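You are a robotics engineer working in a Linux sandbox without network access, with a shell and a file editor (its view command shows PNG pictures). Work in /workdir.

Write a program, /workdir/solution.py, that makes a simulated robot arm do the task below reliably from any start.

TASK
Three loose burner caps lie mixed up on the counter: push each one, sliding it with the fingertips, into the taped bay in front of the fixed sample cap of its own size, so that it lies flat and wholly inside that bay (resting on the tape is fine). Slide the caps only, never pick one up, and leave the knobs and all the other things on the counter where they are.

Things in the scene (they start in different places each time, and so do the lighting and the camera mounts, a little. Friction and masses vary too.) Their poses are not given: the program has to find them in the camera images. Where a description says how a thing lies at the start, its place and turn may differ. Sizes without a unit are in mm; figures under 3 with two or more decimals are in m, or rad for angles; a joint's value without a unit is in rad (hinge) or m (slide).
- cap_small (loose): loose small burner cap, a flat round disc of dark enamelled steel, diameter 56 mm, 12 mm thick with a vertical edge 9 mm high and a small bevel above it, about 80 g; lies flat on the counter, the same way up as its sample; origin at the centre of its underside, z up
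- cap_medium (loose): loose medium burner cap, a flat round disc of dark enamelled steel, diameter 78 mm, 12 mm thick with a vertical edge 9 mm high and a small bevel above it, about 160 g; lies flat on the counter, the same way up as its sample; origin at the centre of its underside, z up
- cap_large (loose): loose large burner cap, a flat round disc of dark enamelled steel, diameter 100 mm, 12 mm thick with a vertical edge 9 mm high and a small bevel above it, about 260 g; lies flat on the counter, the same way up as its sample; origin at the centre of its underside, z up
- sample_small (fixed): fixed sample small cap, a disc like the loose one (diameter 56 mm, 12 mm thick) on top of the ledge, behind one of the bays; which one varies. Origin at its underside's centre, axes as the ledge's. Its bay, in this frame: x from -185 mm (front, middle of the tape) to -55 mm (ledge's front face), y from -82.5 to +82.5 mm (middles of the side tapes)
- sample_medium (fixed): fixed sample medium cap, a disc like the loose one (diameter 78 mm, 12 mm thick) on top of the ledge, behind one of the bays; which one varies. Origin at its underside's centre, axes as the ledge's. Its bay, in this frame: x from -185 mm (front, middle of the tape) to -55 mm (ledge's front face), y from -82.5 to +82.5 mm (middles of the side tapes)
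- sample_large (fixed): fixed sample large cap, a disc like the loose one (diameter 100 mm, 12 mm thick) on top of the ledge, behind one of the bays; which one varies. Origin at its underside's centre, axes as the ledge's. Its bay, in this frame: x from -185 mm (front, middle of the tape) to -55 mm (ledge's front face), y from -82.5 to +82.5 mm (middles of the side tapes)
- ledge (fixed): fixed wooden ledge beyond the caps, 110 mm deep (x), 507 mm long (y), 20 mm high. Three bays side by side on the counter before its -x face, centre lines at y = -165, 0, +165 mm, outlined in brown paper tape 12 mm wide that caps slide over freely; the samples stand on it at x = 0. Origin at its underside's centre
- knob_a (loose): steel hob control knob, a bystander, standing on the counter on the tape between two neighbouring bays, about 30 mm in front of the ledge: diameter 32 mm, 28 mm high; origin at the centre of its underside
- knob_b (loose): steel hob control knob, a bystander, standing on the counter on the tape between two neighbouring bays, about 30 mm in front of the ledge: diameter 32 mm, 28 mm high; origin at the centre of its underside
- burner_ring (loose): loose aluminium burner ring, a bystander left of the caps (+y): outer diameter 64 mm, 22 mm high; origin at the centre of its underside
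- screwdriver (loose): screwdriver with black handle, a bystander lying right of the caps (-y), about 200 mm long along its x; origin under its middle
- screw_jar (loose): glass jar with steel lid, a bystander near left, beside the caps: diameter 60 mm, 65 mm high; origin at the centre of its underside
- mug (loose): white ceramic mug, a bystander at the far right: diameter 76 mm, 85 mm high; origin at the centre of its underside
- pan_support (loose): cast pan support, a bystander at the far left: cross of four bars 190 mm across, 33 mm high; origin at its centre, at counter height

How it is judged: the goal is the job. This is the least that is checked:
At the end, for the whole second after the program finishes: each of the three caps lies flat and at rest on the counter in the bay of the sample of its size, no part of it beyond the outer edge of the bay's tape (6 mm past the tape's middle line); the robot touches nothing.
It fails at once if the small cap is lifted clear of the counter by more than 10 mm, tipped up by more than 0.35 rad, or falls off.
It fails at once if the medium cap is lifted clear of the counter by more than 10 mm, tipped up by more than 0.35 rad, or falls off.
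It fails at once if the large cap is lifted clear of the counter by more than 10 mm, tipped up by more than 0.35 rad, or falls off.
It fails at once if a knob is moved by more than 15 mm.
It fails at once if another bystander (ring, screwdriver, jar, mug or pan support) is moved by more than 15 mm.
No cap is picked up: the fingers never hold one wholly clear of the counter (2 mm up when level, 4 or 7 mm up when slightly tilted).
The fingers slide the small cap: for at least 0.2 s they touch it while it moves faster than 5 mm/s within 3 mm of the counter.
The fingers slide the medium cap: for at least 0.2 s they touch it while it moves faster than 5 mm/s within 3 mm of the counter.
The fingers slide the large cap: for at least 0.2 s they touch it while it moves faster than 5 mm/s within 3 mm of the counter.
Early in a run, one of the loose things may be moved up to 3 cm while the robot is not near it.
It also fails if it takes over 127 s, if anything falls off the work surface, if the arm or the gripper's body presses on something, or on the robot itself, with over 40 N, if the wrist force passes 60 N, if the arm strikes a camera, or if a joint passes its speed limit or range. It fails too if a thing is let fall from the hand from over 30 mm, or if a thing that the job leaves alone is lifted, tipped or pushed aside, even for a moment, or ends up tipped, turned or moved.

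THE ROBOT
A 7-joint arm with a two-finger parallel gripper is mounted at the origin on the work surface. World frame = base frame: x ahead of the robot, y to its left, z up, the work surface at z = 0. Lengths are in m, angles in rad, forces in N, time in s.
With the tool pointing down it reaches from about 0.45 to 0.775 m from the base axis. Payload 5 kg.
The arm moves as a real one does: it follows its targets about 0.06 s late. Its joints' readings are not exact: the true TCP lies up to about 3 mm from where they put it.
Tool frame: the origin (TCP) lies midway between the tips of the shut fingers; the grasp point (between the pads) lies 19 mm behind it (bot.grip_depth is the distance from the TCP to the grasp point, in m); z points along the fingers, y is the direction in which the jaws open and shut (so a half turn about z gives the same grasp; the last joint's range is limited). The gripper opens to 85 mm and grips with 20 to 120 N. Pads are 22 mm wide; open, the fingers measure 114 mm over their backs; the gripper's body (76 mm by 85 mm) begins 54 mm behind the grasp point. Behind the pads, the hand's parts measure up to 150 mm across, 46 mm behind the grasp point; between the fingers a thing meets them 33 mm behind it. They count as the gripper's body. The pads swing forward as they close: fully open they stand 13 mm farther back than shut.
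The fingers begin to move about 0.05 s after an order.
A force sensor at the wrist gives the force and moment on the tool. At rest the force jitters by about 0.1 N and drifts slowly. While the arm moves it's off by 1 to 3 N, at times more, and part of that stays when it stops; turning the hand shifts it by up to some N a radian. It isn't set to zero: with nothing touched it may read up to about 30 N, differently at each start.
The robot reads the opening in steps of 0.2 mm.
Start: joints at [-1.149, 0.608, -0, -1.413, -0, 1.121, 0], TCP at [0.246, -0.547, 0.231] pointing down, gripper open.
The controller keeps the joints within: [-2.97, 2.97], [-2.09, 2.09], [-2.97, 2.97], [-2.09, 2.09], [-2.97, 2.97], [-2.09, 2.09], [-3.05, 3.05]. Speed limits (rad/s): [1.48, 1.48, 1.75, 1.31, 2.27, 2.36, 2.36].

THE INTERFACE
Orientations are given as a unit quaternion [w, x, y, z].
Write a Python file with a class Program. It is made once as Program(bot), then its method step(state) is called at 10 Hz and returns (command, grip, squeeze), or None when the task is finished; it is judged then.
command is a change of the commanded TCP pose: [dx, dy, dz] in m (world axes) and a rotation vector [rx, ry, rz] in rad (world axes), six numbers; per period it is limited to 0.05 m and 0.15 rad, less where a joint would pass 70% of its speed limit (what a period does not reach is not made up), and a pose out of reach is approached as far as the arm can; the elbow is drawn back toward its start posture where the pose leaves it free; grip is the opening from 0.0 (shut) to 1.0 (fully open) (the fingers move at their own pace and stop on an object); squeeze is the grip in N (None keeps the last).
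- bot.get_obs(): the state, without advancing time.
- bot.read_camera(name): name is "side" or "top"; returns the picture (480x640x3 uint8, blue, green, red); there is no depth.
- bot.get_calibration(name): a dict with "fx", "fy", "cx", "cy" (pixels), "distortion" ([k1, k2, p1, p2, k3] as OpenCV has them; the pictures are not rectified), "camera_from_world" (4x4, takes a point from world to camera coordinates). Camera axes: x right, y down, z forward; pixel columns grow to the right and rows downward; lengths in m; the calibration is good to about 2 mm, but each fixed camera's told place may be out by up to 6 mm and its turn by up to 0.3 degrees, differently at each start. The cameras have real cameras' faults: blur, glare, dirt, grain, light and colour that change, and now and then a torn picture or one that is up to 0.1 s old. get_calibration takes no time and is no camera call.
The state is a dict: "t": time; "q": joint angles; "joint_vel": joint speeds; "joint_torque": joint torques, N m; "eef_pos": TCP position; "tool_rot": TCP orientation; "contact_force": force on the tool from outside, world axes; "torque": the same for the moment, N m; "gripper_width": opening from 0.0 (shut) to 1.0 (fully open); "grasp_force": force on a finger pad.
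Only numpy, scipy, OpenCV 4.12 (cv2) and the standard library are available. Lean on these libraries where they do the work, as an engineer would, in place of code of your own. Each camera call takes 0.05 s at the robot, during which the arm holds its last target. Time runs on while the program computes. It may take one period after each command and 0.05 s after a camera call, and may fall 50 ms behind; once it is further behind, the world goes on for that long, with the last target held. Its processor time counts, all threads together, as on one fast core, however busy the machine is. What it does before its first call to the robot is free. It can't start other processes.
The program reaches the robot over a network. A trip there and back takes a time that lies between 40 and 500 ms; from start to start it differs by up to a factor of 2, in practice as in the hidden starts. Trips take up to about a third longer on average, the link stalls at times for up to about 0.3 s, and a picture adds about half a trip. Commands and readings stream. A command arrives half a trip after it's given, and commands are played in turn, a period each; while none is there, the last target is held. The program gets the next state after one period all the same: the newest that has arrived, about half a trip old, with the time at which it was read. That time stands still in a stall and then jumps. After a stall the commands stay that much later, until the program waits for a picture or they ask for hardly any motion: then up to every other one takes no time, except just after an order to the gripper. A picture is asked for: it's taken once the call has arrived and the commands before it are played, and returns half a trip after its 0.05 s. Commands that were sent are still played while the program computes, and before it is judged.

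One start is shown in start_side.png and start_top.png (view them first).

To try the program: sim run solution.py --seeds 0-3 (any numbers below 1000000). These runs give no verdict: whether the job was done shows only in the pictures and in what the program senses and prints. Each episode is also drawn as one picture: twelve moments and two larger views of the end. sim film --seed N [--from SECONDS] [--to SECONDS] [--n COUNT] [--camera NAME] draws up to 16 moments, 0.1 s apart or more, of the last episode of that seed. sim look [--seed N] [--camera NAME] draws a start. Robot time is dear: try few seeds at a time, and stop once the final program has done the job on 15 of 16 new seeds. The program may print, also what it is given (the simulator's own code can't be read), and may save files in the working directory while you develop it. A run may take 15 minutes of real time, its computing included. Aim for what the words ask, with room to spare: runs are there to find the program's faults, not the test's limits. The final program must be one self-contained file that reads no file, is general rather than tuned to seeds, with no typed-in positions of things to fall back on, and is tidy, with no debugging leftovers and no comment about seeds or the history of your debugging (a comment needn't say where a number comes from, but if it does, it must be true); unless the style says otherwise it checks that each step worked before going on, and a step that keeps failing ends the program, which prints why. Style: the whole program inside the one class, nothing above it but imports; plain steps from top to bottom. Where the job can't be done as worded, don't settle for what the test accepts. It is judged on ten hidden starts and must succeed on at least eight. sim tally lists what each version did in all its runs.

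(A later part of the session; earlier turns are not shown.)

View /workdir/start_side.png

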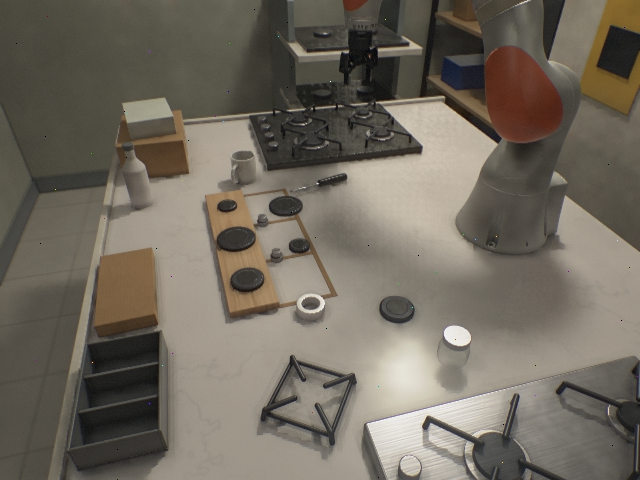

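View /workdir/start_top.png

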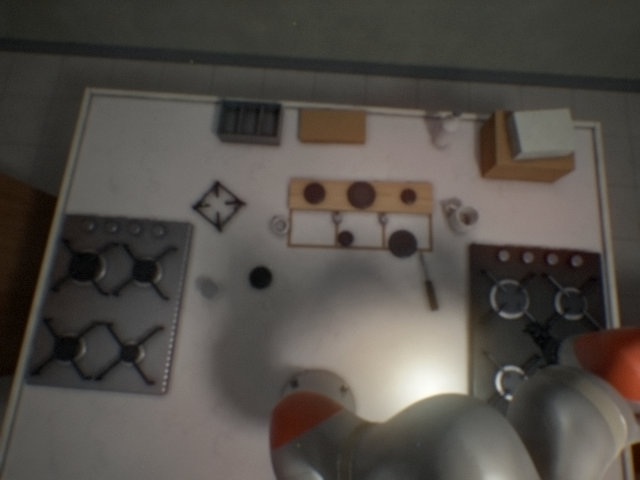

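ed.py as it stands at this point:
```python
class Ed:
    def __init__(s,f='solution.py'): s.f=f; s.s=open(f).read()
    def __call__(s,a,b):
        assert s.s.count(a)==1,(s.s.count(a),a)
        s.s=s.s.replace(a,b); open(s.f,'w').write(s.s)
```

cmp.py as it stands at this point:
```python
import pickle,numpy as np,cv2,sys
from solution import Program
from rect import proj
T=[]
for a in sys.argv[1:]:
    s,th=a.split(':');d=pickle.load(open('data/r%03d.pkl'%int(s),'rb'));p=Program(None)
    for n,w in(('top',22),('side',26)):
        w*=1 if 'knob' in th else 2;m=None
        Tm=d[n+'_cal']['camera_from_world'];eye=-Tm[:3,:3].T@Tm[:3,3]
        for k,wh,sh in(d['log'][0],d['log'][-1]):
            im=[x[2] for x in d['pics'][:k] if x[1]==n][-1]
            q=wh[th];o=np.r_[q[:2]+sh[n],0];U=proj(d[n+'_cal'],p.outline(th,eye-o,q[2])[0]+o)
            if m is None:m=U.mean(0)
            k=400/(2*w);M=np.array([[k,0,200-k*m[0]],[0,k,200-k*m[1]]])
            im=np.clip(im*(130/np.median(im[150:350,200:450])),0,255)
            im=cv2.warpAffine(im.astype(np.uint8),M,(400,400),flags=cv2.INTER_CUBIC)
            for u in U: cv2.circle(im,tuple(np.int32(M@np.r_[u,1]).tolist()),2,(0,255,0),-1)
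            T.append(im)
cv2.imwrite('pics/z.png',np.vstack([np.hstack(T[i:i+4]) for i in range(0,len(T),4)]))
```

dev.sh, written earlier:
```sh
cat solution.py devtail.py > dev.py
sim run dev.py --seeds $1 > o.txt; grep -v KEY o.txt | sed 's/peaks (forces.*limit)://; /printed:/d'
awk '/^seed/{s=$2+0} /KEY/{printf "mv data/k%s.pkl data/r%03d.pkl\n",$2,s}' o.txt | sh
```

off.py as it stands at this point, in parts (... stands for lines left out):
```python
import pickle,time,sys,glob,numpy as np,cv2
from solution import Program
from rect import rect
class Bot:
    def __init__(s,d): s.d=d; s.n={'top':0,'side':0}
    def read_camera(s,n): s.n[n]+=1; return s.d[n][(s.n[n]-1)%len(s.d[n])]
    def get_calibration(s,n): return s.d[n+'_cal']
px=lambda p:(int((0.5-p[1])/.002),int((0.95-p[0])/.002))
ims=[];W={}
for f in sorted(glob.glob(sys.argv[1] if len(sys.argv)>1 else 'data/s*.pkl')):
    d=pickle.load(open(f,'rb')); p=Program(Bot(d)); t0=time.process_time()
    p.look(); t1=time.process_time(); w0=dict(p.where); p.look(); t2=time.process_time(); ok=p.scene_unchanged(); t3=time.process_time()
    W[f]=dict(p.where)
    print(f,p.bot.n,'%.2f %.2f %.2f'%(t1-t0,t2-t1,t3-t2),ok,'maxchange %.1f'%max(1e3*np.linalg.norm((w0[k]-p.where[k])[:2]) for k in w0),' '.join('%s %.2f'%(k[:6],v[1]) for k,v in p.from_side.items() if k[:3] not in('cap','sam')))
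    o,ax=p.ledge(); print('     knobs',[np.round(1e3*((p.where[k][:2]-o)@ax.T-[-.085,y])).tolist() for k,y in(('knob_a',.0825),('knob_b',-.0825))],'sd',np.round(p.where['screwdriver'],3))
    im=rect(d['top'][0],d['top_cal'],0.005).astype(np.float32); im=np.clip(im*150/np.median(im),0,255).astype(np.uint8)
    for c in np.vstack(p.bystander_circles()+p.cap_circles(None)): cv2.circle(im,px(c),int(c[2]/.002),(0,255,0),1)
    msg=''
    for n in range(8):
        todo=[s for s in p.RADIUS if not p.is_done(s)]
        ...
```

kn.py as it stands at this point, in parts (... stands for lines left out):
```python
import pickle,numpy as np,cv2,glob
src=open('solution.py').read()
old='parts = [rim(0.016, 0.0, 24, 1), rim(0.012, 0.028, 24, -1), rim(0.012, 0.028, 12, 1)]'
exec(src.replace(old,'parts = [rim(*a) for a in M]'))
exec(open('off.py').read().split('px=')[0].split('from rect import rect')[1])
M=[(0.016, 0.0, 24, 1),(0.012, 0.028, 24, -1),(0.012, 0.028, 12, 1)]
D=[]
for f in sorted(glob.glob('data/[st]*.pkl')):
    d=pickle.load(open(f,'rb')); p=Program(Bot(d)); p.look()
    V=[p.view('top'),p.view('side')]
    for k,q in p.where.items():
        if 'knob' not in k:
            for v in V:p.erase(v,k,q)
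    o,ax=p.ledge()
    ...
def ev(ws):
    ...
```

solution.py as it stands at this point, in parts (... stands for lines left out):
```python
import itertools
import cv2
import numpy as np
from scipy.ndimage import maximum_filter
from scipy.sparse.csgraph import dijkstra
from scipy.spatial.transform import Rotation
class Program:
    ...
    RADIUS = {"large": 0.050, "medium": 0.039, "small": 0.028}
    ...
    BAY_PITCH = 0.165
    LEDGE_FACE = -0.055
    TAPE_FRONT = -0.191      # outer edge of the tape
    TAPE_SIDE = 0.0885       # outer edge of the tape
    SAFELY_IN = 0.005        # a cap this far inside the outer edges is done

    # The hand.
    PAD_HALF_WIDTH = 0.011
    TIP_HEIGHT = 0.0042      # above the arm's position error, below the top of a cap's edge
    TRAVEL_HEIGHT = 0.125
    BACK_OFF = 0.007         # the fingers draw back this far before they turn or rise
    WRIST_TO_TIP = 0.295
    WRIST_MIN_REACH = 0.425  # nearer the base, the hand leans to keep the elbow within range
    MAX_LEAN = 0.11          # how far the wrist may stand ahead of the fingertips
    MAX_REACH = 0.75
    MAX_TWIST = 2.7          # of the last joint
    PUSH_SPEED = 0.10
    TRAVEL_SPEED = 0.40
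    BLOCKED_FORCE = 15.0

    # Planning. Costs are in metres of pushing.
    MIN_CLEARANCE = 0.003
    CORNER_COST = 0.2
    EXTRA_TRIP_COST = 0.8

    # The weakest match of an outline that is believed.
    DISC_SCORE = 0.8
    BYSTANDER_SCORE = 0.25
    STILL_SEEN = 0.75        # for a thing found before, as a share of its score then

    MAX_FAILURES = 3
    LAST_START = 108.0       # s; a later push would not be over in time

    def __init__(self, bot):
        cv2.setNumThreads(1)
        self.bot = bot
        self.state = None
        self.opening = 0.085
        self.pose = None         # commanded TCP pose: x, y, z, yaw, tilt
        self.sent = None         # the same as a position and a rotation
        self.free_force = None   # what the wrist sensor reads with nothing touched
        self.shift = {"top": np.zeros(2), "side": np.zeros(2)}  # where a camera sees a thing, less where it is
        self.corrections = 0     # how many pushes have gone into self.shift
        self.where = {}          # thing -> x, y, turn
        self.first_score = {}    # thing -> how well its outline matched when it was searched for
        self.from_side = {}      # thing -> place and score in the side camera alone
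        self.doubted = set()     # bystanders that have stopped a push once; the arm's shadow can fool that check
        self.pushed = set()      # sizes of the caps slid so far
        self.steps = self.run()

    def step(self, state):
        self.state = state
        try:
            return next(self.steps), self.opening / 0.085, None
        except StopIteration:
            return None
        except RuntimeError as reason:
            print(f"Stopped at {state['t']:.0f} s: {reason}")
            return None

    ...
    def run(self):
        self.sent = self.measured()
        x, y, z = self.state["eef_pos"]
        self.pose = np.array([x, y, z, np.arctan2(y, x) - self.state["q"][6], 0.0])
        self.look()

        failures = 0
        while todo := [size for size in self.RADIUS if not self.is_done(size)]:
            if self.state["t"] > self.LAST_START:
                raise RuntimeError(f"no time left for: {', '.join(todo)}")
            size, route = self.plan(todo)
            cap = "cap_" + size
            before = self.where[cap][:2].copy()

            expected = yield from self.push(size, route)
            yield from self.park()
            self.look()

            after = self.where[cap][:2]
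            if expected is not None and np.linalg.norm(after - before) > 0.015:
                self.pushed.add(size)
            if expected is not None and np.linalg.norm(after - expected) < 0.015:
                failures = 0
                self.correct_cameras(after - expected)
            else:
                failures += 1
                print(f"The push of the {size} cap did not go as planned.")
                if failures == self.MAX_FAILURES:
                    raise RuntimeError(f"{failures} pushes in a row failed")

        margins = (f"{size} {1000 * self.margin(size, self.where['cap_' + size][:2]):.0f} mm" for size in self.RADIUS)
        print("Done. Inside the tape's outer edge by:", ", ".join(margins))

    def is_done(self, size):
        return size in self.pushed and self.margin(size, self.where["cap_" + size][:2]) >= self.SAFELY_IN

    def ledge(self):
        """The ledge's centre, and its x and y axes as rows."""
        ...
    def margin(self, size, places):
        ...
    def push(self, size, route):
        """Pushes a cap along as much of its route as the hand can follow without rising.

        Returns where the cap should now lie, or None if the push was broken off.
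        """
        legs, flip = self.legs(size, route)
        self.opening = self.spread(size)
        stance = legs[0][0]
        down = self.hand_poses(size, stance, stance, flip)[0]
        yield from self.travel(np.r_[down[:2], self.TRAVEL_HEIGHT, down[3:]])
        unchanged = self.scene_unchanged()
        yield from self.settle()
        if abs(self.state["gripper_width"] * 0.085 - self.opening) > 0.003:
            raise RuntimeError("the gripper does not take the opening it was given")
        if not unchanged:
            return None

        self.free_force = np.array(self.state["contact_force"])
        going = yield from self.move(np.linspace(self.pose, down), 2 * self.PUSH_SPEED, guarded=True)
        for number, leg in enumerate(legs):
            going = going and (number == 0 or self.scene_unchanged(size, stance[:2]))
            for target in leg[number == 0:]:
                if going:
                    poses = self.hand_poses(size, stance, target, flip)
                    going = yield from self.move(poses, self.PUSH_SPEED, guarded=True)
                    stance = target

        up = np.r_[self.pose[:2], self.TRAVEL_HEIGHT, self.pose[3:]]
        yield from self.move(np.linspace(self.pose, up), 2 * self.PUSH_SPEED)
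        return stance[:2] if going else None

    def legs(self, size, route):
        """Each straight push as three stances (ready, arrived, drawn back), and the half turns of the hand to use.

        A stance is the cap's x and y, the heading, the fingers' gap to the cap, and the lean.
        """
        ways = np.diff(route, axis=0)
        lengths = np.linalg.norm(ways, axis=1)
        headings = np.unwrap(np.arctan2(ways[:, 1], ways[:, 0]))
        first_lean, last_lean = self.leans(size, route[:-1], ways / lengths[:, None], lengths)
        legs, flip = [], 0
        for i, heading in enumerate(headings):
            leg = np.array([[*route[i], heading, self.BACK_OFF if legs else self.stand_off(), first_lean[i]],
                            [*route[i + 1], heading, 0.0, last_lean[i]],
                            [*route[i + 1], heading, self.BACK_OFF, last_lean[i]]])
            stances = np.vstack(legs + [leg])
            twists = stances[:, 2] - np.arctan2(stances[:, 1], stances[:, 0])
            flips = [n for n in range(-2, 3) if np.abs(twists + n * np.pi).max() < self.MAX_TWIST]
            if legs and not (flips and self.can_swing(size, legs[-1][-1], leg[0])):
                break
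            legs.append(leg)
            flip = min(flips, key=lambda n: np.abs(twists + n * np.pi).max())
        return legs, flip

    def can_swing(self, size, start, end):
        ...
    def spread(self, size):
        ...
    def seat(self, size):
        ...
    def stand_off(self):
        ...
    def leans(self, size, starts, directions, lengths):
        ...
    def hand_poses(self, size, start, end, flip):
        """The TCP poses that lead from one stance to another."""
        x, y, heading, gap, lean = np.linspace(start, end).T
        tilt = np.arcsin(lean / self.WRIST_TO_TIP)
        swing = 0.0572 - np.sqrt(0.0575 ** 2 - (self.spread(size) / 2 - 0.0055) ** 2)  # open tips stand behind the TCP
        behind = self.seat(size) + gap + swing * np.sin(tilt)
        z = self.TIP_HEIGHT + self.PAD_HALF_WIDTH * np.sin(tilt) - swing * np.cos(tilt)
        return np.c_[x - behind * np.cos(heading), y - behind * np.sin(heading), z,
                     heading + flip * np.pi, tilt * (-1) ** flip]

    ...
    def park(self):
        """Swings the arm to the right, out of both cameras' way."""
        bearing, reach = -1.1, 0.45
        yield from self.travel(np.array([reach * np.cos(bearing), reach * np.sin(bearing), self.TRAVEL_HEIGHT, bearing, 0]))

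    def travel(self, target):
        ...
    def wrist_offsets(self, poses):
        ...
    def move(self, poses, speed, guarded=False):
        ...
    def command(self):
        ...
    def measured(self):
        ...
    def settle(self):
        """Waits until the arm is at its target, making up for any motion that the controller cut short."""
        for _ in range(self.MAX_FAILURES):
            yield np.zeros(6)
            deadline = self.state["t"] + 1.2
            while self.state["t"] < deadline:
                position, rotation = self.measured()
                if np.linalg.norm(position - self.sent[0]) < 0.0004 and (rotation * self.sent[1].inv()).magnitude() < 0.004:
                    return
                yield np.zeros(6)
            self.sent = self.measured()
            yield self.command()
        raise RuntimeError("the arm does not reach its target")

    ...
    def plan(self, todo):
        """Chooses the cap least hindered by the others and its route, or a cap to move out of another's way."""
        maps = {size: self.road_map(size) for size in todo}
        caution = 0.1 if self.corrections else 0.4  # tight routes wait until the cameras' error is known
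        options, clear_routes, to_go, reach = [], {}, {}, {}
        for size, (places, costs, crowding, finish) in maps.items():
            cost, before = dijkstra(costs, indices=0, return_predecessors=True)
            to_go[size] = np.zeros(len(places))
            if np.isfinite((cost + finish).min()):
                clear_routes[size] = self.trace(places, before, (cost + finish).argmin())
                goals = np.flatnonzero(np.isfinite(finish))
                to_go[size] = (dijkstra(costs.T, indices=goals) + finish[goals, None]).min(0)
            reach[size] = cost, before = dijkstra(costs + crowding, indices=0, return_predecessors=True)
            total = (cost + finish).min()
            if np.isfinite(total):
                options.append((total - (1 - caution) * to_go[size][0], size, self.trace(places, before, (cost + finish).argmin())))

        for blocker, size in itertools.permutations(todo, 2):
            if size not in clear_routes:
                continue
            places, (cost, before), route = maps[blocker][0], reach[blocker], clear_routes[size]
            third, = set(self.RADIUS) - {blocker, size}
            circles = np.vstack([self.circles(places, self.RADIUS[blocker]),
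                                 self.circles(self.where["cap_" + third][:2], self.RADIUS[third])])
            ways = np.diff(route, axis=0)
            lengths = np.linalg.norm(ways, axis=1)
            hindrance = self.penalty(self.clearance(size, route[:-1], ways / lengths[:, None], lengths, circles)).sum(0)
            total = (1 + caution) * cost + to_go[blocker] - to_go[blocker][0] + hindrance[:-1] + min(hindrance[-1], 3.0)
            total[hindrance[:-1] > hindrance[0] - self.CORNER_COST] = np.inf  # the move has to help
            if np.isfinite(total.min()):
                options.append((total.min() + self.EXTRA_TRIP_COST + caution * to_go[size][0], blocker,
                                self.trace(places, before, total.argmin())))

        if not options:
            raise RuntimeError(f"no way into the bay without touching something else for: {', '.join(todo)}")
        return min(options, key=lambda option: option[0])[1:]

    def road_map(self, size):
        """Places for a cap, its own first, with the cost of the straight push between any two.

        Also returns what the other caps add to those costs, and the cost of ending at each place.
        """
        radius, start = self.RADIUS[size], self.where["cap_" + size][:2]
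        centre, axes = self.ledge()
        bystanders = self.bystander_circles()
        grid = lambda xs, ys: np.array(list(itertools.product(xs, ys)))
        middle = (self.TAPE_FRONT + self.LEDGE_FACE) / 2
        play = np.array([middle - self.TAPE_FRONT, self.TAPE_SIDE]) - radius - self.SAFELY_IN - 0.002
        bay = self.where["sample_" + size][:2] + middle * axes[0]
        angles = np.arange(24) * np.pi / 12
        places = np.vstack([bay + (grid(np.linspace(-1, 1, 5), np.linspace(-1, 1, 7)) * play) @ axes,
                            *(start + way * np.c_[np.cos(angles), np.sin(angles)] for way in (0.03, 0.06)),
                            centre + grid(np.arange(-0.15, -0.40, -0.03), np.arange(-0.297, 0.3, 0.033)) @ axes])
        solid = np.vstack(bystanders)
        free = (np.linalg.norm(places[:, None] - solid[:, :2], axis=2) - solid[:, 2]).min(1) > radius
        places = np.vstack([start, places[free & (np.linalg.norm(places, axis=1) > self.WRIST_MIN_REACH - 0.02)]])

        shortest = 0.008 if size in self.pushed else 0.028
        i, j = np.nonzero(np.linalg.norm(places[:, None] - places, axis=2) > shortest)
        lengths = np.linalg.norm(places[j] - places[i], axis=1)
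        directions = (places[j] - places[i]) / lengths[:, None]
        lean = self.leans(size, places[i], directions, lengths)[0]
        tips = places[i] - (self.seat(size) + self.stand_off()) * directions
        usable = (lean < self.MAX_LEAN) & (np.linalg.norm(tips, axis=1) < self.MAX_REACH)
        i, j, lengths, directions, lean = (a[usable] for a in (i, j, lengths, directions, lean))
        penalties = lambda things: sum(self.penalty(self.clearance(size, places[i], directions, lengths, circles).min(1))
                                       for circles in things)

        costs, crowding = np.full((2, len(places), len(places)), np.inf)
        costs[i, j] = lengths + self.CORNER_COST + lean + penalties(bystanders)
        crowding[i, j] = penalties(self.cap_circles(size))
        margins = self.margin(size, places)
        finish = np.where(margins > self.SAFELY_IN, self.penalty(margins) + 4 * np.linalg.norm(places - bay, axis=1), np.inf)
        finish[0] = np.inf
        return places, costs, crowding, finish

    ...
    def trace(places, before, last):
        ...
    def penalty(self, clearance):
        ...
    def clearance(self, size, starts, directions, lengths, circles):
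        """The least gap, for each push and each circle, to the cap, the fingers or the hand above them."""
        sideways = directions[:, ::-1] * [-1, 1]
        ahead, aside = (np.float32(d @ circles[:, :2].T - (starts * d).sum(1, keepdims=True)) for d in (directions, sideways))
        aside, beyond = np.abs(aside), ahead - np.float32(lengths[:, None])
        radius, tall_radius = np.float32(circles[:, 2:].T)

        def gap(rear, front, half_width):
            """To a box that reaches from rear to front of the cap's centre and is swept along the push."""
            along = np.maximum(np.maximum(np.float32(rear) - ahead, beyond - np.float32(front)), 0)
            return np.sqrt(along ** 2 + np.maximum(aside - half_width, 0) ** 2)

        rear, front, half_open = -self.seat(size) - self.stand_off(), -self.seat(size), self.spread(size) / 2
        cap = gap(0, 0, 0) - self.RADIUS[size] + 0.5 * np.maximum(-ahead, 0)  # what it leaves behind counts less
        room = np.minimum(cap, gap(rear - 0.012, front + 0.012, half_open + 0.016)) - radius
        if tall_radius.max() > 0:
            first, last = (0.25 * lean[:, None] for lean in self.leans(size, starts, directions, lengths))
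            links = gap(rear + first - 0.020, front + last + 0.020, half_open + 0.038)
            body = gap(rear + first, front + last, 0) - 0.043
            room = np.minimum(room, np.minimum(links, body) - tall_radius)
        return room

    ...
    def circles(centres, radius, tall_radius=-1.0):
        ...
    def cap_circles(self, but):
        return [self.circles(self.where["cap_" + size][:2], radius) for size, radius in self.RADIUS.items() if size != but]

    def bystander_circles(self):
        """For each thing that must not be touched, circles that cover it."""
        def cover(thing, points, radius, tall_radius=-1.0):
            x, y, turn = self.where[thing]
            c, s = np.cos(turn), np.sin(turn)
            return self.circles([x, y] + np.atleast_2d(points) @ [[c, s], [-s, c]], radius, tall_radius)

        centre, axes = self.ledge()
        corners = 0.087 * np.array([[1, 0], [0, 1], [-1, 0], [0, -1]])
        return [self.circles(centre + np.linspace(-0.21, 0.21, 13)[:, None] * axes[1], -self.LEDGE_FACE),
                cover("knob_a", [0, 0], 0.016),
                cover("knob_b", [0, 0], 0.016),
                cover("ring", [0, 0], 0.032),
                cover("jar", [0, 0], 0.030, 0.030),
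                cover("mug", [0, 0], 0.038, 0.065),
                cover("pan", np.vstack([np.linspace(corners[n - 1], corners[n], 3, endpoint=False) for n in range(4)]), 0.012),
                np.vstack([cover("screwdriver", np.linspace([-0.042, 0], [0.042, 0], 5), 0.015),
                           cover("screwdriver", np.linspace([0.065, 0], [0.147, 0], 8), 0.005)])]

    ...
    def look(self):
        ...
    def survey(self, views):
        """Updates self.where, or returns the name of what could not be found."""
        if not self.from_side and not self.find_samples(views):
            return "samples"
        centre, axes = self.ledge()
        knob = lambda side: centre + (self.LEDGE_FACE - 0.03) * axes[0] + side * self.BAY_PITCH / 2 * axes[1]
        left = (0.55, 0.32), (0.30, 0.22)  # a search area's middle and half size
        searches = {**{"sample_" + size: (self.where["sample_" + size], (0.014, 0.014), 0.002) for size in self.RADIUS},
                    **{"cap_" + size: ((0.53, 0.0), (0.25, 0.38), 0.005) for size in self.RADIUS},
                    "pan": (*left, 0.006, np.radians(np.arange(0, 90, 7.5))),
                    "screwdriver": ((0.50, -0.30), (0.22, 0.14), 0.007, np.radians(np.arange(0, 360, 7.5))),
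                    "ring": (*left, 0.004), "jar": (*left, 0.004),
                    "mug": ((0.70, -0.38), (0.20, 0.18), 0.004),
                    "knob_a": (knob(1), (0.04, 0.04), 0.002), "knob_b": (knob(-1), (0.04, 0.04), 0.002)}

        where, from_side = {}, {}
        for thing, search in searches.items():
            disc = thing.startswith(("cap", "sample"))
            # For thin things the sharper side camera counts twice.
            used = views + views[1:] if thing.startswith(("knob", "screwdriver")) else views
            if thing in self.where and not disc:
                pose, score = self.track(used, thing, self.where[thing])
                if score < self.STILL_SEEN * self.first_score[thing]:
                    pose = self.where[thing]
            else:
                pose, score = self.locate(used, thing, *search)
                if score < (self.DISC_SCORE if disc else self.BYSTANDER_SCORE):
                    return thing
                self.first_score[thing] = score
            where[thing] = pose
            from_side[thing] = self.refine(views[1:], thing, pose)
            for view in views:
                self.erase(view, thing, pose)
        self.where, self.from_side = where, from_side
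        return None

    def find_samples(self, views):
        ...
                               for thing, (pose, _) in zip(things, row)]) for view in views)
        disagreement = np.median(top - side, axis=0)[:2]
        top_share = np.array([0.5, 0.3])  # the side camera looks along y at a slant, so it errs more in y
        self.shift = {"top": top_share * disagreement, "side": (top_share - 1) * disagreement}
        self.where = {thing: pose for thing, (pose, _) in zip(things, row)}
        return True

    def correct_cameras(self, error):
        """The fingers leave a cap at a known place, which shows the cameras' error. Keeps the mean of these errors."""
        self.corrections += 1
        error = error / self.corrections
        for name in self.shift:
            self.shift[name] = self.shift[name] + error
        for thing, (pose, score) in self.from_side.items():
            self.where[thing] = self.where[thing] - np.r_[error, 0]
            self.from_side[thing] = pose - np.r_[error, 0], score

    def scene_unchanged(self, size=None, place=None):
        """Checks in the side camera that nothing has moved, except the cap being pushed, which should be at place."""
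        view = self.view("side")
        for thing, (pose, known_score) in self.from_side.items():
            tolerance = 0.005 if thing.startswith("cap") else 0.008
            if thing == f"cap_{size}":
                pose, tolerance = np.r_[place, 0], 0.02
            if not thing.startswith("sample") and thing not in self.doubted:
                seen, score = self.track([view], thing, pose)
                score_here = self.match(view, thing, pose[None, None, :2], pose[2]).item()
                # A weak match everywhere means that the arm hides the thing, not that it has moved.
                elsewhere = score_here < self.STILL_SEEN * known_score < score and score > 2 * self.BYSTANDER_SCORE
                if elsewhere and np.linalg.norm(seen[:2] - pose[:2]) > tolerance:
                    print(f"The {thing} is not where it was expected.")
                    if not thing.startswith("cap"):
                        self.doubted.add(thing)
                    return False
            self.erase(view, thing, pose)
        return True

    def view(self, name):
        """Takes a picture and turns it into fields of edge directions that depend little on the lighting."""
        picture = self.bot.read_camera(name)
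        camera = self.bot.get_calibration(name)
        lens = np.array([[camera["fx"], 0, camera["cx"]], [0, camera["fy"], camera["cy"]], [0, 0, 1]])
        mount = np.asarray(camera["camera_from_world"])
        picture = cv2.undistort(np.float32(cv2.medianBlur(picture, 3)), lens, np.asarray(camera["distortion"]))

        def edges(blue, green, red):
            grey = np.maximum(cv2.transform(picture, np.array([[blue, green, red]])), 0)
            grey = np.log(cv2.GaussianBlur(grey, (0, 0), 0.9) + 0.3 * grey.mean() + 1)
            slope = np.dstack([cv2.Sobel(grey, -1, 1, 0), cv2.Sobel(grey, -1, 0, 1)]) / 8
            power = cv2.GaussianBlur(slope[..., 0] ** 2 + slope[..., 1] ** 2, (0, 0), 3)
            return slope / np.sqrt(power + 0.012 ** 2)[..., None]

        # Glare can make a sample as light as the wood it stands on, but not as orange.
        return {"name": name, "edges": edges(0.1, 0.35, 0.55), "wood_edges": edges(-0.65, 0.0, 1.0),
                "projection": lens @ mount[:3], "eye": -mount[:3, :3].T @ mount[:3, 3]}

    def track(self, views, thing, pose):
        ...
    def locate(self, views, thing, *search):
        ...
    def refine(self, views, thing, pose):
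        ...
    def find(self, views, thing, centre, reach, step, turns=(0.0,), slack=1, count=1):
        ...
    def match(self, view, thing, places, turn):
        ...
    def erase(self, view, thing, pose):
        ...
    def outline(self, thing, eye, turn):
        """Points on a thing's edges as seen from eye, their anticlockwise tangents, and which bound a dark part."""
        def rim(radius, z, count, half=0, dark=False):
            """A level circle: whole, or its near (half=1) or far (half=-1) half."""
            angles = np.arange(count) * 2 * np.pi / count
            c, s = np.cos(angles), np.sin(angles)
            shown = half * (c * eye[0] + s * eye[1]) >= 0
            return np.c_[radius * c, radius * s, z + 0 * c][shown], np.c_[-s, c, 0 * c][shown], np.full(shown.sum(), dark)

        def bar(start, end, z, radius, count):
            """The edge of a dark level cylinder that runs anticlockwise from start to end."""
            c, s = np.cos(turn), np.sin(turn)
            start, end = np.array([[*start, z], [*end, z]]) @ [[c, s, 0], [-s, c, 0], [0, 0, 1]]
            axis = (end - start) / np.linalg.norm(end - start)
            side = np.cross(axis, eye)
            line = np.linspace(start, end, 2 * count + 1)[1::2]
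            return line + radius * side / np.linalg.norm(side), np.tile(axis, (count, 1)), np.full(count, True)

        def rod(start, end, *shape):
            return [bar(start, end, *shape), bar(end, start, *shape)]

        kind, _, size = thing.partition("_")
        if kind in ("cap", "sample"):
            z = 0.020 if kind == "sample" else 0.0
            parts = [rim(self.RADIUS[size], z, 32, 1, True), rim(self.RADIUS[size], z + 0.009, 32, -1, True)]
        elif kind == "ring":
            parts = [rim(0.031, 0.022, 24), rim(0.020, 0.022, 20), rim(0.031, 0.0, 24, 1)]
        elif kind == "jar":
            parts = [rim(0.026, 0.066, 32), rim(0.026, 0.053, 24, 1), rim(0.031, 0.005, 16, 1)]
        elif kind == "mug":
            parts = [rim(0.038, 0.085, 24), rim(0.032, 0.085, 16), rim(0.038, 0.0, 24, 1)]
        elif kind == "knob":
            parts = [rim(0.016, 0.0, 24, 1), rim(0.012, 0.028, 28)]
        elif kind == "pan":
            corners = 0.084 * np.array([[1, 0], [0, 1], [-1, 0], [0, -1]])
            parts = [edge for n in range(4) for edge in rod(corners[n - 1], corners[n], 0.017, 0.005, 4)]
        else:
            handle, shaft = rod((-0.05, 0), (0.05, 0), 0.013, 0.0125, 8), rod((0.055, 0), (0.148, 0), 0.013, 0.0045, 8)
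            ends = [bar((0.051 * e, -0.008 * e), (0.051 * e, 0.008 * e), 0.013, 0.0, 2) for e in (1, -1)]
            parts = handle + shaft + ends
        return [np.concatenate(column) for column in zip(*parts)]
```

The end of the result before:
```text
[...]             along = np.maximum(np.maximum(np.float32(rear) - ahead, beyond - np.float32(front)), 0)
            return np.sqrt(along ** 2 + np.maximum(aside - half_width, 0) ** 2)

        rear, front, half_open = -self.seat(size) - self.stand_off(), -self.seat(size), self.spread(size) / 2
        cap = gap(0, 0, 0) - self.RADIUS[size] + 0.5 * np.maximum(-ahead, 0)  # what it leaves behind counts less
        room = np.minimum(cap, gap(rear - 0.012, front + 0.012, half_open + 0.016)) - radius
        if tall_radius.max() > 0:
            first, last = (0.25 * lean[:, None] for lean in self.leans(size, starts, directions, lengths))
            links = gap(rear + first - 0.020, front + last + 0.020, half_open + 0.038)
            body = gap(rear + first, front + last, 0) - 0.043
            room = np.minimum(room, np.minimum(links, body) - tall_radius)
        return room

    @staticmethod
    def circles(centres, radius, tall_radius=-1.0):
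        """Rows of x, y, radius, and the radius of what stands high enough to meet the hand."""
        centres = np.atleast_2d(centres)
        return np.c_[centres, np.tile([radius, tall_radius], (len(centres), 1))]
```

```bash
cd /workdir; cat > hov.py <<'E'
import pickle,numpy as np,glob,sys
from solution import Program
class B:
    def read_camera(s,n): x=s.d['pics'][s.i];s.i+=1;assert x[1]==n;return x[2]
    def get_calibration(s,n): return s.d[n+'_cal']
for f in sorted(glob.glob(sys.argv[1])):
    b=B();b.d=pickle.load(open(f,'rb'));p=Program(b);out=[]
    for k,_,_ in b.d['log'][:-1]:
        b.i=k-2;p.look();v=p.view('side')
        for th,(q,ks) in p.from_side.items():
            if th[:3]!='sam':
                seen,sc=p.track([v],th,q);here=p.match(v,th,q[None,None,:2],q[2]).item()
                if here<.8*ks: out.append('%s(known %.2f here %.2f best %.2f d %.0f)'%(th,ks,here,sc,1e3*np.linalg.norm((seen-q)[:2])))
            p.erase(v,th,q)
    print(f,*out)
E
python3 hov.py 'data/r*.pkl'
```

```text
data/r000.pkl screwdriver(known 1.21 here -0.21 best -0.02 d 38) knob_a(known 0.85 here 0.63 best 0.65 d 1)
data/r003.pkl cap_medium(known 1.61 here 0.53 best 0.60 d 2) screwdriver(known 1.19 here 0.49 best 0.51 d 5)
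data/r005.pkl cap_medium(known 1.52 here 0.13 best 1.52 d 24) screwdriver(known 1.24 here 0.01 best 0.36 d 25) screwdriver(known 1.23 here 0.03 best 0.37 d 14) screwdriver(known 1.23 here 0.77 best 0.79 d 2) mug(known 0.64 here 0.48 best 0.49 d 1) knob_b(known 0.51 here 0.39 best 0.40 d 43)
data/r011.pkl cap_small(known 1.62 here 0.18 best 1.58 d 22) knob_b(known 0.77 here 0.58 best 0.58 d 0) screwdriver(known 0.95 here 0.32 best 0.46 d 9) screwdriver(known 0.96 here 0.05 best 0.14 d 30) jar(known 1.07 here 0.84 best 0.85 d 1)
data/r025.pkl cap_medium(known 1.53 here 0.40 best 0.43 d 4) screwdriver(known 0.97 here 0.46 best 0.51 d 2) screwdriver(known 0.95 here 0.44 best 0.51 d 13)
data/r047.pkl cap_large(known 1.53 here 0.40 best 1.29 d 19)
data/r055.pkl cap_small(known 1.57 here 0.28 best 1.55 d 17) cap_large(known 1.60 here 1.26 best 1.26 d 0) screwdriver(known 1.15 here 0.71 best 0.71 d 3) screwdriver(known 1.17 here 0.77 best 0.79 d 4)
```

```bash
cd /workdir; python3 - <<'E'
from ed import Ed
rep=Ed()
def between(a,b): return rep.s[rep.s.index(a):rep.s.index(b)]
rep(between('    def correct_cameras(self','    def view(self'),'''    def correct_cameras(self, error):
        """The fingers leave a cap at a known place, which shows the cameras' error. Keeps its running mean."""
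        self.corrections += 1
        change = error / self.corrections
        self.shift = {name: shift + change for name, shift in self.shift.items()}
        self.where = {thing: pose - np.r_[change, 0] for thing, pose in self.where.items()}

    def scene_unchanged(self, size=None, place=None):
        """Checks in the side camera that nothing has moved, except the cap being pushed, which should be at place."""
        view = self.view("side")
        for thing, pose in self.where.items():
            tolerance = 0.003
            if thing == f"cap_{size}":
                pose, tolerance = np.r_[place, 0], 0.012
            if not thing.startswith("sample") and thing not in self.doubted:
                here = self.find([view], thing, pose, (tolerance, tolerance), 0.001, pose[2:])[0][1]
                best = self.track([view], thing, pose)[1]
                # A weak match everywhere means that the arm hides the thing, not that it has moved.
                if best > self.MOVED_SCORE and here < 0.6 * best:
                    print(f"The {thing} is not where it was expected.")
                    if not thing.startswith("cap"):
                        self.doubted.add(thing)
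                    return False
            self.erase(view, thing, pose)
        return True

''')
rep('''        where, from_side = {}, {}
''','''        where = {}
''')
rep('''            from_side[thing] = self.refine(views[1:], thing, pose)
''','')
rep('self.where, self.from_side = where, from_side','self.where = where')
rep('if not self.from_side and not','if "cap_large" not in self.where and not')
rep('''        self.from_side = {}      # thing -> place and score in the side camera alone
''','')
rep('''    STILL_SEEN = 0.75 ''','''    MOVED_SCORE = 0.65       # for a thing away from its place, in the side camera alone
    STILL_SEEN = 0.75 ''')
rep(between('        self.free_force = np.array(self.state','    def legs(self'),'''        self.free_force = np.array(self.state["contact_force"])
        lowered = yield from self.move(np.linspace(self.pose, down), self.LIFT_SPEED, guarded=True)
        arrived = lowered and (yield from self.follow(size, legs, flip))
        up = np.r_[self.pose[:2], self.TRAVEL_HEIGHT, self.pose[3:]]
        yield from self.move(np.linspace(self.pose, up), self.LIFT_SPEED)
        return legs[-1][-1][:2] if arrived else None

    def follow(self, size, legs, flip):
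        """Takes the lowered hand through the legs, with a look at each corner. Returns whether it got to the end."""
        stance = legs[0][0]
        for leg in legs:
            for target in leg:
                poses = self.hand_poses(size, stance, target, flip)
                if not (yield from self.move(poses, self.PUSH_SPEED, guarded=True)):
                    return False
                stance = target
            if leg is not legs[-1] and not self.scene_unchanged(size, stance[:2]):
                return False
        return True

''')
rep('''        stance = legs[0][0]
        down = self.hand_poses(size, stance, stance, flip)[0]
''','''        down = self.hand_poses(size, legs[0][0], legs[0][0], flip)[0]
''')
rep('''    TRAVEL_SPEED = 0.40
''','''    LIFT_SPEED = 0.20
    TRAVEL_SPEED = 0.40
''')
rep('''    PAD_HALF_WIDTH = 0.011
''','''    FULL_OPENING = 0.085
    PAD_HALF_WIDTH = 0.011
''')
rep('self.opening = 0.085','self.opening = self.FULL_OPENING')
rep('self.opening / 0.085','self.opening / self.FULL_OPENING')
rep('["gripper_width"] * 0.085','["gripper_width"] * self.FULL_OPENING')
rep('did not go as planned.','was broken off or missed.')
rep('''        margins = (f"{size} {1000 * self.margin(size, self.where['cap_' + size][:2]):.0f} mm" for size in self.RADIUS)
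        print("Done. Inside the tape's outer edge by:", ", ".join(margins))
''','''        margins = {size: round(1000 * self.margin(size, self.where["cap_" + size][:2])) for size in self.RADIUS}
        print(f"Done. The caps lie inside the tape's outer edge by (mm): {margins}")
''')
rep('''        swing = 0.0572 - np.sqrt(0.0575 ** 2 - (self.spread(size) / 2 - 0.0055) ** 2)  # open tips stand behind the TCP
''','''        # The pads swing on links, so that open fingertips stand behind the TCP.
        swing = 0.0572 - np.sqrt(0.0575 ** 2 - (self.spread(size) / 2 - 0.0055) ** 2)
''')
rep('''        yield from self.travel(np.array([reach * np.cos(bearing), reach * np.sin(bearing), self.TRAVEL_HEIGHT, bearing, 0]))
''','''        yield from self.travel(np.r_[reach * np.cos(bearing), reach * np.sin(bearing), self.TRAVEL_HEIGHT, bearing, 0])
''')
rep('''                if np.linalg.norm(position - self.sent[0]) < 0.0004 and (rotation * self.sent[1].inv()).magnitude() < 0.004:
''','''                if np.linalg.norm(position - self.sent[0]) < 0.0004 and rotation.approx_equal(self.sent[1], 0.004):
''')
rep(between('        options, clear_routes, to_go, reach','        if not options:'),'''        options, clear_routes, to_go, reach = [], {}, {}, {}

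        # Straight into the bay. An option's cost is mostly what the other caps add to the route.
        for size, (places, costs, crowding, finish) in maps.items():
            cost, before = dijkstra(costs, indices=0, return_predecessors=True)
            to_go[size] = np.zeros(len(places))
            if np.isfinite((cost + finish).min()):
                clear_routes[size] = self.trace(places, before, (cost + finish).argmin())
                goals = np.flatnonzero(np.isfinite(finish))
                to_go[size] = (dijkstra(costs.T, indices=goals) + finish[goals, None]).min(0)
            reach[size] = cost, before = dijkstra(costs + crowding, indices=0, return_predecessors=True)
            total = cost + finish - (1 - caution) * to_go[size][0]
            if np.isfinite(total.min()):
                options.append((total.min(), size, self.trace(places, before, total.argmin())))

        # Aside, to clear the route of another cap.
        for blocker, size in itertools.permutations(todo, 2):
            if size not in clear_routes:
                continue
            places, (cost, before) = maps[blocker][0], reach[blocker]
            third, = set(self.RADIUS) - {blocker, size}
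            hindrance = self.hindrance(size, clear_routes[size], places, blocker)
            remaining = self.hindrance(size, clear_routes[size], self.where["cap_" + third][:2], third)
            total = ((1 + caution) * cost + to_go[blocker] - to_go[blocker][0] + self.EXTRA_TRIP_COST
                     + hindrance + np.minimum(remaining, 3.0) + caution * to_go[size][0])
            total[hindrance > hindrance[0] - self.CORNER_COST] = np.inf  # the move has to help
            if np.isfinite(total.min()):
                options.append((total.min(), blocker, self.trace(places, before, total.argmin())))

''')
rep('''    def road_map(self''','''    def hindrance(self, size, route, places, other):
        """What the other cap, lying at each of the places, adds to the cost of a route."""
        ways = np.diff(route, axis=0)
        lengths = np.linalg.norm(ways, axis=1)
        circles = self.circles(places, self.RADIUS[other])
        return self.penalty(self.clearance(size, route[:-1], ways / lengths[:, None], lengths, circles)).sum(0)

    def road_map(self''')
rep('''        grid = lambda xs, ys: np.array(list(itertools.product(xs, ys)))
''','''
        def grid(xs, ys):
            return np.array(list(itertools.product(xs, ys)))

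        # Places in the bay, round the start, and over the counter before the bays.
''')
rep('''        shortest = 0.008 if size in self.pushed else 0.028
''','''        shortest = 0.008 if size in self.pushed else 0.028  # even a cap that starts in its bay is properly slid
''')
rep('''        penalties = lambda things: sum(self.penalty(self.clearance(size, places[i], directions, lengths, circles).min(1))
                                       for circles in things)
''','''
        def penalties(things):
            return sum(self.penalty(self.clearance(size, places[i], directions, lengths, c).min(1)) for c in things)
''')
rep('''        finish = np.where(margins > self.SAFELY_IN, self.penalty(margins) + 4 * np.linalg.norm(places - bay, axis=1), np.inf)
        finish[0] = np.inf
''','''        finish = self.penalty(margins) + 4 * np.linalg.norm(places - bay, axis=1)
        finish[0] = finish[margins < self.SAFELY_IN] = np.inf
''')
rep('''        ahead, aside = (np.float32(d @ circles[:, :2].T - (starts * d).sum(1, keepdims=True)) for d in (directions, sideways))
''','''        ahead, aside = (np.float32(axis @ circles[:, :2].T - (starts * axis).sum(1, keepdims=True))
                        for axis in (directions, sideways))
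''')
rep('''        room = np.minimum(cap, gap(rear - 0.012, front + 0.012, half_open + 0.016)) - radius
''','''        fingers = gap(rear - 0.012, front + 0.012, half_open + 0.016)
        room = np.minimum(cap, fingers) - radius
''')
rep('''        return [self.circles(self.where["cap_" + size][:2], radius) for size, radius in self.RADIUS.items() if size != but]
''','''        return [self.circles(self.where["cap_" + size][:2], self.RADIUS[size]) for size in self.RADIUS if size != but]
''')
rep('''        return [self.circles(centre + np''','''        frame = np.vstack([np.linspace(corners[n - 1], corners[n], 3, endpoint=False) for n in range(4)])
        return [self.circles(centre + np''')
rep('''cover("pan", np.vstack([np.linspace(corners[n - 1], corners[n], 3, endpoint=False) for n in range(4)]), 0.012)''','cover("pan", frame, 0.012)')
rep('''        knob = lambda side: centre + (self.LEDGE_FACE - 0.03) * axes[0] + side * self.BAY_PITCH / 2 * axes[1]
        left = (0.55, 0.32), (0.30, 0.22)  # a search area's middle and half size
''','''        knobs = centre + np.array([[self.LEDGE_FACE - 0.03, side * self.BAY_PITCH / 2] for side in (1, -1)]) @ axes

        # Each search: the area's middle and half size, the step, and the turns to try. Plainest things first.
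        left = (0.55, 0.32), (0.30, 0.22)
''')
rep('(knob(1), ','(knobs[0], ');rep('(knob(-1), ','(knobs[1], ')
rep('''            return np.c_[radius * c, radius * s, z + 0 * c][shown], np.c_[-s, c, 0 * c][shown], np.full(shown.sum(), dark)
''','''            c, s = c[shown], s[shown]
            return np.c_[radius * c, radius * s, z + 0 * c], np.c_[-s, c, 0 * c], np.full(len(c), dark)
''')
rep('''            handle, shaft = rod((-0.05, 0), (0.05, 0), 0.013, 0.0125, 8), rod((0.055, 0), (0.148, 0), 0.013, 0.0045, 8)
''','''            handle = rod((-0.05, 0), (0.05, 0), 0.013, 0.0125, 8)  # a screwdriver's place is that of its handle
            shaft = rod((0.055, 0), (0.148, 0), 0.013, 0.0045, 8)
''')
rep=Ed('off.py'); rep.s=rep.s.replace(""",' '.join('%s %.2f'%(k[:6],v[1]) for k,v in p.from_side.items() if k[:3] not in('cap','sam')))""",")"); open('off.py','w').write(rep.s)
E
awk 'length>120{print FNR": "length}' solution.py; OPENBLAS_NUM_THREADS=1 python3 off.py 'data/[st]*.pkl' > o2.txt; grep -c True o2.txt; grep -E 'expected|no way' o2.txt;OPENBLAS_NUM_THREADS=1 python3 mc.py 2>&1 | tail -2
python3 - <<'E'
import pickle,glob
exec(open('hov.py').read().split('for f in')[0])
for f in sorted(glob.glob('data/r*.pkl')):
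    b=B();b.d=pickle.load(open(f,'rb'));p=Program(b);print(f)
    for k,_,_ in b.d['log'][:-1]:
        b.i=k-2;p.look();p.scene_unchanged()
E
```

```text
56
      | l 1/1 len 0.10 cl 23,21 lean 0 m -39 (0.11s) | s 1/1 len 0.22 cl 31,36 lean 0 m 40 (0.10s) | m 1/1 len 0.28 cl 34,35 lean 0 m 29 (0.06s)no way into the bay without touching something else for: large
[(73, 'bay'), (200, 'bay'), (275, 'bay'), (432, 'bay'), (577, 'bay'), (597, 'noway small')]
594 T [44.00601606 59.18319511 75.65348874 88.51850268] clear [ 6. 11. 16. 21. 25.] first [18. 22. 24. 35.] [  0   0   0 375 171  41   4   3]
data/r000.pkl
data/r003.pkl
data/r005.pkl
The cap_medium is not where it was expected.
data/r011.pkl
The cap_small is not where it was expected.
data/r025.pkl
data/r047.pkl
The cap_large is not where it was expected.
data/r055.pkl
The cap_small is not where it was expected.
```

```bash
cd /workdir; sh dev.sh 2,11,20,46
```

```text
seed 2: ran (55.1 s, 3.15 s of it while the program computed)
   {'wrist_N': 8.42, 'joint_speed': 0.56}
    t0.0 large 1/1 [[537, -107], [537, -207]] cl 23,21 lean 0
    The cap_medium is not where it was expected.
      t6.0 CHANGED {'cap_medium': [9.0, 27.0], 'ring': [-1.0, 4.0]}
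    The push of the large cap was broken off or missed.
    t6.0 medium 3/3 [[436, -118], [412, 197], [591, 186], [611, 66]] cl 47,11 lean 25
         err [7.9 3.4]
    t28.5 large 1/1 [[529, -110], [442, -172]] cl 36,65 lean 0
         err [3.2 0.6]
    t38.8 small 2/2 [[494, 78], [508, -45], [591, -116]] cl 46,44 lean 0
         err [-0.7 -1.9]
    Stopped at 53 s: no way into the bay without touching something else for: large
    q4 min -2.047 q7 max 1.71
    moved pan 2 screwd 3 ring 4 jar 0 mug 0 knob_a 1 knob_b 0 sd turn 1
seed 11: ran (68.62 s, 3.85 s of it while the program computed)
   {'wrist_N': 10.66, 'joint_speed': 0.56}
    t0.0 small 1/1 [[440, 16], [564, -38]] cl 47,143 lean 36
    The cap_small is not where it was expected.
      t6.1 CHANGED {'screwdriver': [-3.0, 0.0], 'mug': [-3.0, 0.0]}
    The push of the small cap was broken off or missed.
    t6.1 small 1/1 [[446, -5], [564, -38]] cl 47,164 lean 31
      t15.8 CHANGED {'mug': [-1.0, -4.0]}
         err [-0.3 -1.9]
    t15.8 medium 1/3 [[469, -256], [523, -232]] cl 11,131 lean 0
         err [-0.4 -2.3]
    t25.0 medium 1/2 [[523, -233], [418, -24]] cl 25,58 lean 0
      t35.2 CHANGED {'mug': [0.0, 3.0]}
         err [1.8 0.3]
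    t35.2 medium 1/1 [[419, -24], [576, 130]] cl 30,43 lean 66
      t46.4 CHANGED {'mug': [0.0, -3.0]}
         err [-0.2  0.1]
    t46.4 large 3/3 [[502, 239], [430, 140], [438, -158], [551, -221]] cl 32,35 lean 27
      t66.2 CHANGED {'mug': [1.0, 3.0]}
         err [-0.8  1.1]
    Done. The caps lie inside the tape's outer edge by (mm): {'large': 17, 'medium': 29, 'small': 40}
    q4 min -2.052 q7 max 2.59
    moved pan 0 screwd 3 ring 0 jar 1 mug 3 knob_a 1 knob_b 0 sd turn 0
seed 20: ran (46.88 s, 2.47 s of it while the program computed)
   {'wrist_N': 9.79, 'joint_speed': 0.5}
    t0.0 small 1/1 [[450, -29], [600, 53]] cl 42,101 lean 22
      t11.5 CHANGED {'cap_medium': [-19.0, -9.0], 'mug': [3.0, 3.0]}
         err [ 2.  -5.3]
    t11.5 medium 1/1 [[383, -233], [599, -107]] cl 31,94 lean 5
         err [-0.   0.5]
    t22.8 large 3/3 [[338, 252], [450, 188], [453, -208], [600, -263]] cl 11,57 lean 77
      t44.4 CHANGED {'knob_b': [6.0, 42.0]}
         err [ 0.1 -0.8]
    Done. The caps lie inside the tape's outer edge by (mm): {'large': 18, 'medium': 29, 'small': 42}
    q4 min -2.052 q7 max 1.80
    moved pan 0 screwd 2 ring 0 jar 0 mug 6 knob_a 1 knob_b 40 sd turn 2
seed 46: ran (62.57 s, 2.92 s of it while the program computed)
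   {'wrist_N': 5.22, 'joint_speed': 0.52}
    t0.0 medium 2/2 [[508, -64], [436, 12], [581, 100]] cl 24,40 lean 48
    The cap_large is not where it was expected.
      t9.4 CHANGED {'cap_large': [-4.0, 15.0], 'mug': [5.0, 4.0]}
    The push of the medium cap was broken off or missed.
    t9.4 medium 2/2 [[508, -64], [436, 11], [581, 100]] cl 24,33 lean 48
         err [ 0.7 -0.2]
    t26.8 large 1/1 [[430, -162], [584, -51]] cl 27,63 lean 0
         err [ 0.6 -1.7]
    t38.2 small 3/3 [[347, 259], [431, 211], [469, -152], [587, -216]] cl 24,46 lean 29
         err [-0.  -1.5]
    Done. The caps lie inside the tape's outer edge by (mm): {'large': 19, 'medium': 30, 'small': 40}
    q4 min -2.052 q7 max 2.37
    moved pan 0 screwd 0 ring 0 jar 0 mug 6 knob_a 1 knob_b 1 sd turn 0
seed 2 drawn, picture: /workdir/pics/film_69_2.png
seed 11 drawn, picture: /workdir/pics/film_69_11.png
seed 20 drawn, picture: /workdir/pics/film_69_20.png
seed 46 drawn, picture: /workdir/pics/film_69_46.png
4 run
```

```bash
cd /workdir; python3 cmp.py 20:knob_b 20:screwdriver 2:screwdriver
```

View /workdir/pics/z.png

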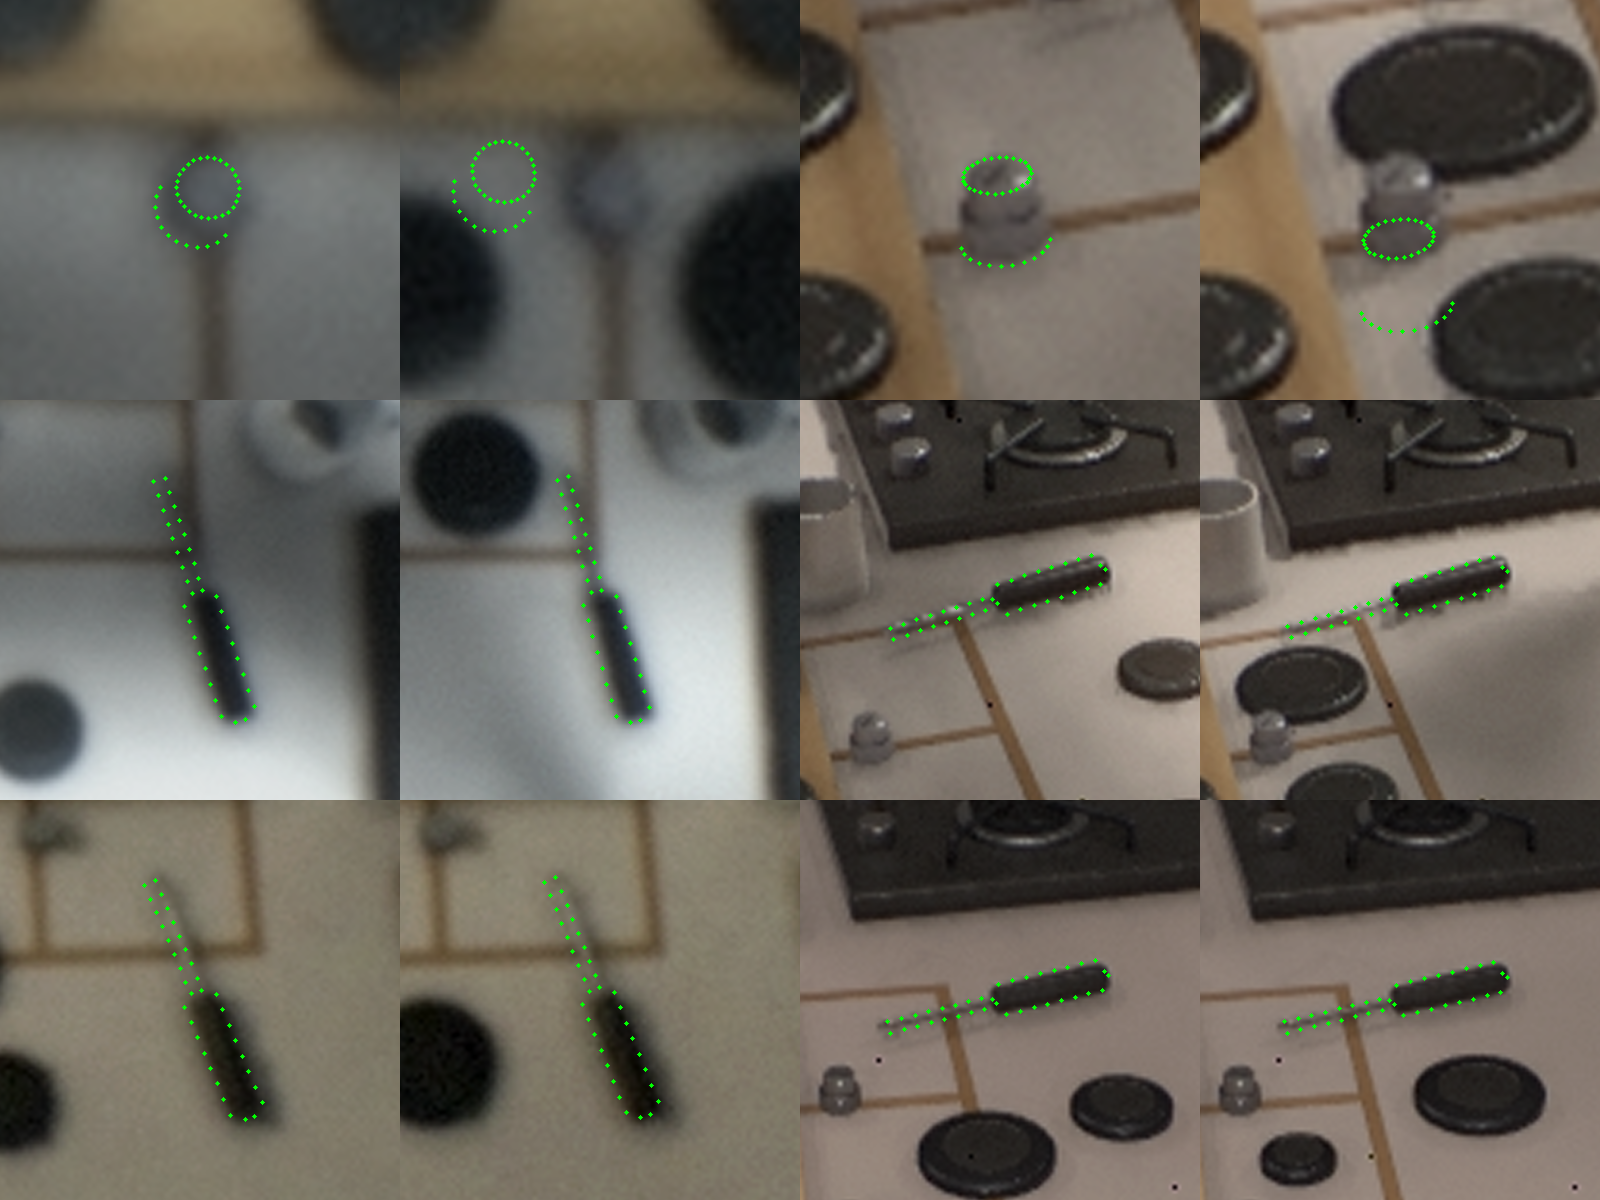

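```bash
cd /workdir; python3 - <<'E'
from ed import Ed
rep=Ed()
rep('if score < self.STILL_SEEN * self.first_score[thing]:','if score < self.MOVED_SCORE:')
rep('''                self.first_score[thing] = score
''','')
rep('''        self.first_score = {}    # thing -> how well its outline matched when it was searched for
''','')
rep('''    MOVED_SCORE = 0.65       # for a thing away from its place, in the side camera alone
    STILL_SEEN = 0.75        # for a thing found before, as a share of its score then
''','''    MOVED_SCORE = 0.68       # to give up the place that a thing is known to have
''')
E
python3 replay.py 'data/r*.pkl'; python3 - <<'E'
import pickle,glob
exec(open('hov.py').read().split('for f in')[0])
class P(Program):
    def track(s,v,th,q):
        r=super().track(v,th,q)
        if np.linalg.norm((r[0]-q)[:2])>.008 and r[1]>.4: print('  ',len(v),th,round(float(r[1]),2),round(1e3*np.linalg.norm((r[0]-q)[:2])))
        return r
for f in sorted(glob.glob('data/r*.pkl')):
    b=B();b.d=pickle.load(open(f,'rb'));p=P(b);print(f)
    for k,_,_ in b.d['log']:
        b.i=k-2;p.look()
        if b.i<len(b.d['pics']):p.scene_unchanged()
E
```

```text
data/r000.pkl sample 0 sample 0 sample 0 pan 0 screwd 0 ring 0 jar 0 mug 0 knob_a 0 knob_b 0
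data/r002.pkl sample 0 sample 1 sample 0 pan 2 screwd 4 ring 4 jar 0 mug 0 knob_a 0 knob_b 0
data/r003.pkl sample 1 sample 0 sample 1 pan 0 screwd 0 ring 0 jar 0 mug 1 knob_a 0 knob_b 0
data/r005.pkl sample 0 sample 0 sample 0 pan 0 screwd 0 ring 1 jar 0 mug 0 knob_a 0 knob_b 0
data/r011.pkl sample 0 sample 0 sample 0 pan 0 screwd 4 ring 0 jar 1 mug 0 knob_a 0 knob_b 0
data/r020.pkl sample 0 sample 0 sample 0 pan 0 screwd 6 ring 0 jar 0 mug 0 knob_a 0 knob_b 0
data/r025.pkl sample 0 sample 1 sample 0 pan 5 screwd 2 ring 1 jar 0 mug 1 knob_a 0 knob_b 0
data/r046.pkl sample 0 sample 0 sample 1 pan 0 screwd 3 ring 0 jar 0 mug 0 knob_a 0 knob_b 0
data/r047.pkl sample 0 sample 0 sample 1 pan 0 screwd 0 ring 0 jar 0 mug 0 knob_a 0 knob_b 0
data/r055.pkl sample 0 sample 0 sample 0 pan 5 screwd 0 ring 1 jar 0 mug 0 knob_a 0 knob_b 0
data/r000.pkl
data/r002.pkl
   1 cap_medium 1.48 29
The cap_medium is not where it was expected.
data/r003.pkl
   1 knob_a 0.44 33
   1 knob_a 0.43 33
   1 knob_b 0.41 40
   1 knob_a 0.44 33
   1 knob_b 0.41 40
data/r005.pkl
   1 cap_medium 1.52 23
The cap_medium is not where it was expected.
data/r011.pkl
   1 cap_small 1.59 22
The cap_small is not where it was expected.
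data/r020.pkl
data/r025.pkl
   1 screwdriver 0.51 13
data/r046.pkl
   1 cap_large 1.62 16
The cap_large is not where it was expected.
   1 knob_a 0.5 35
   2 mug 0.44 11
data/r047.pkl
   1 cap_large 1.29 19
The cap_large is not where it was expected.
data/r055.pkl
   1 cap_small 1.55 17
The cap_small is not where it was expected.
   1 screwdriver 0.8 8
   3 knob_a 0.5 19
```

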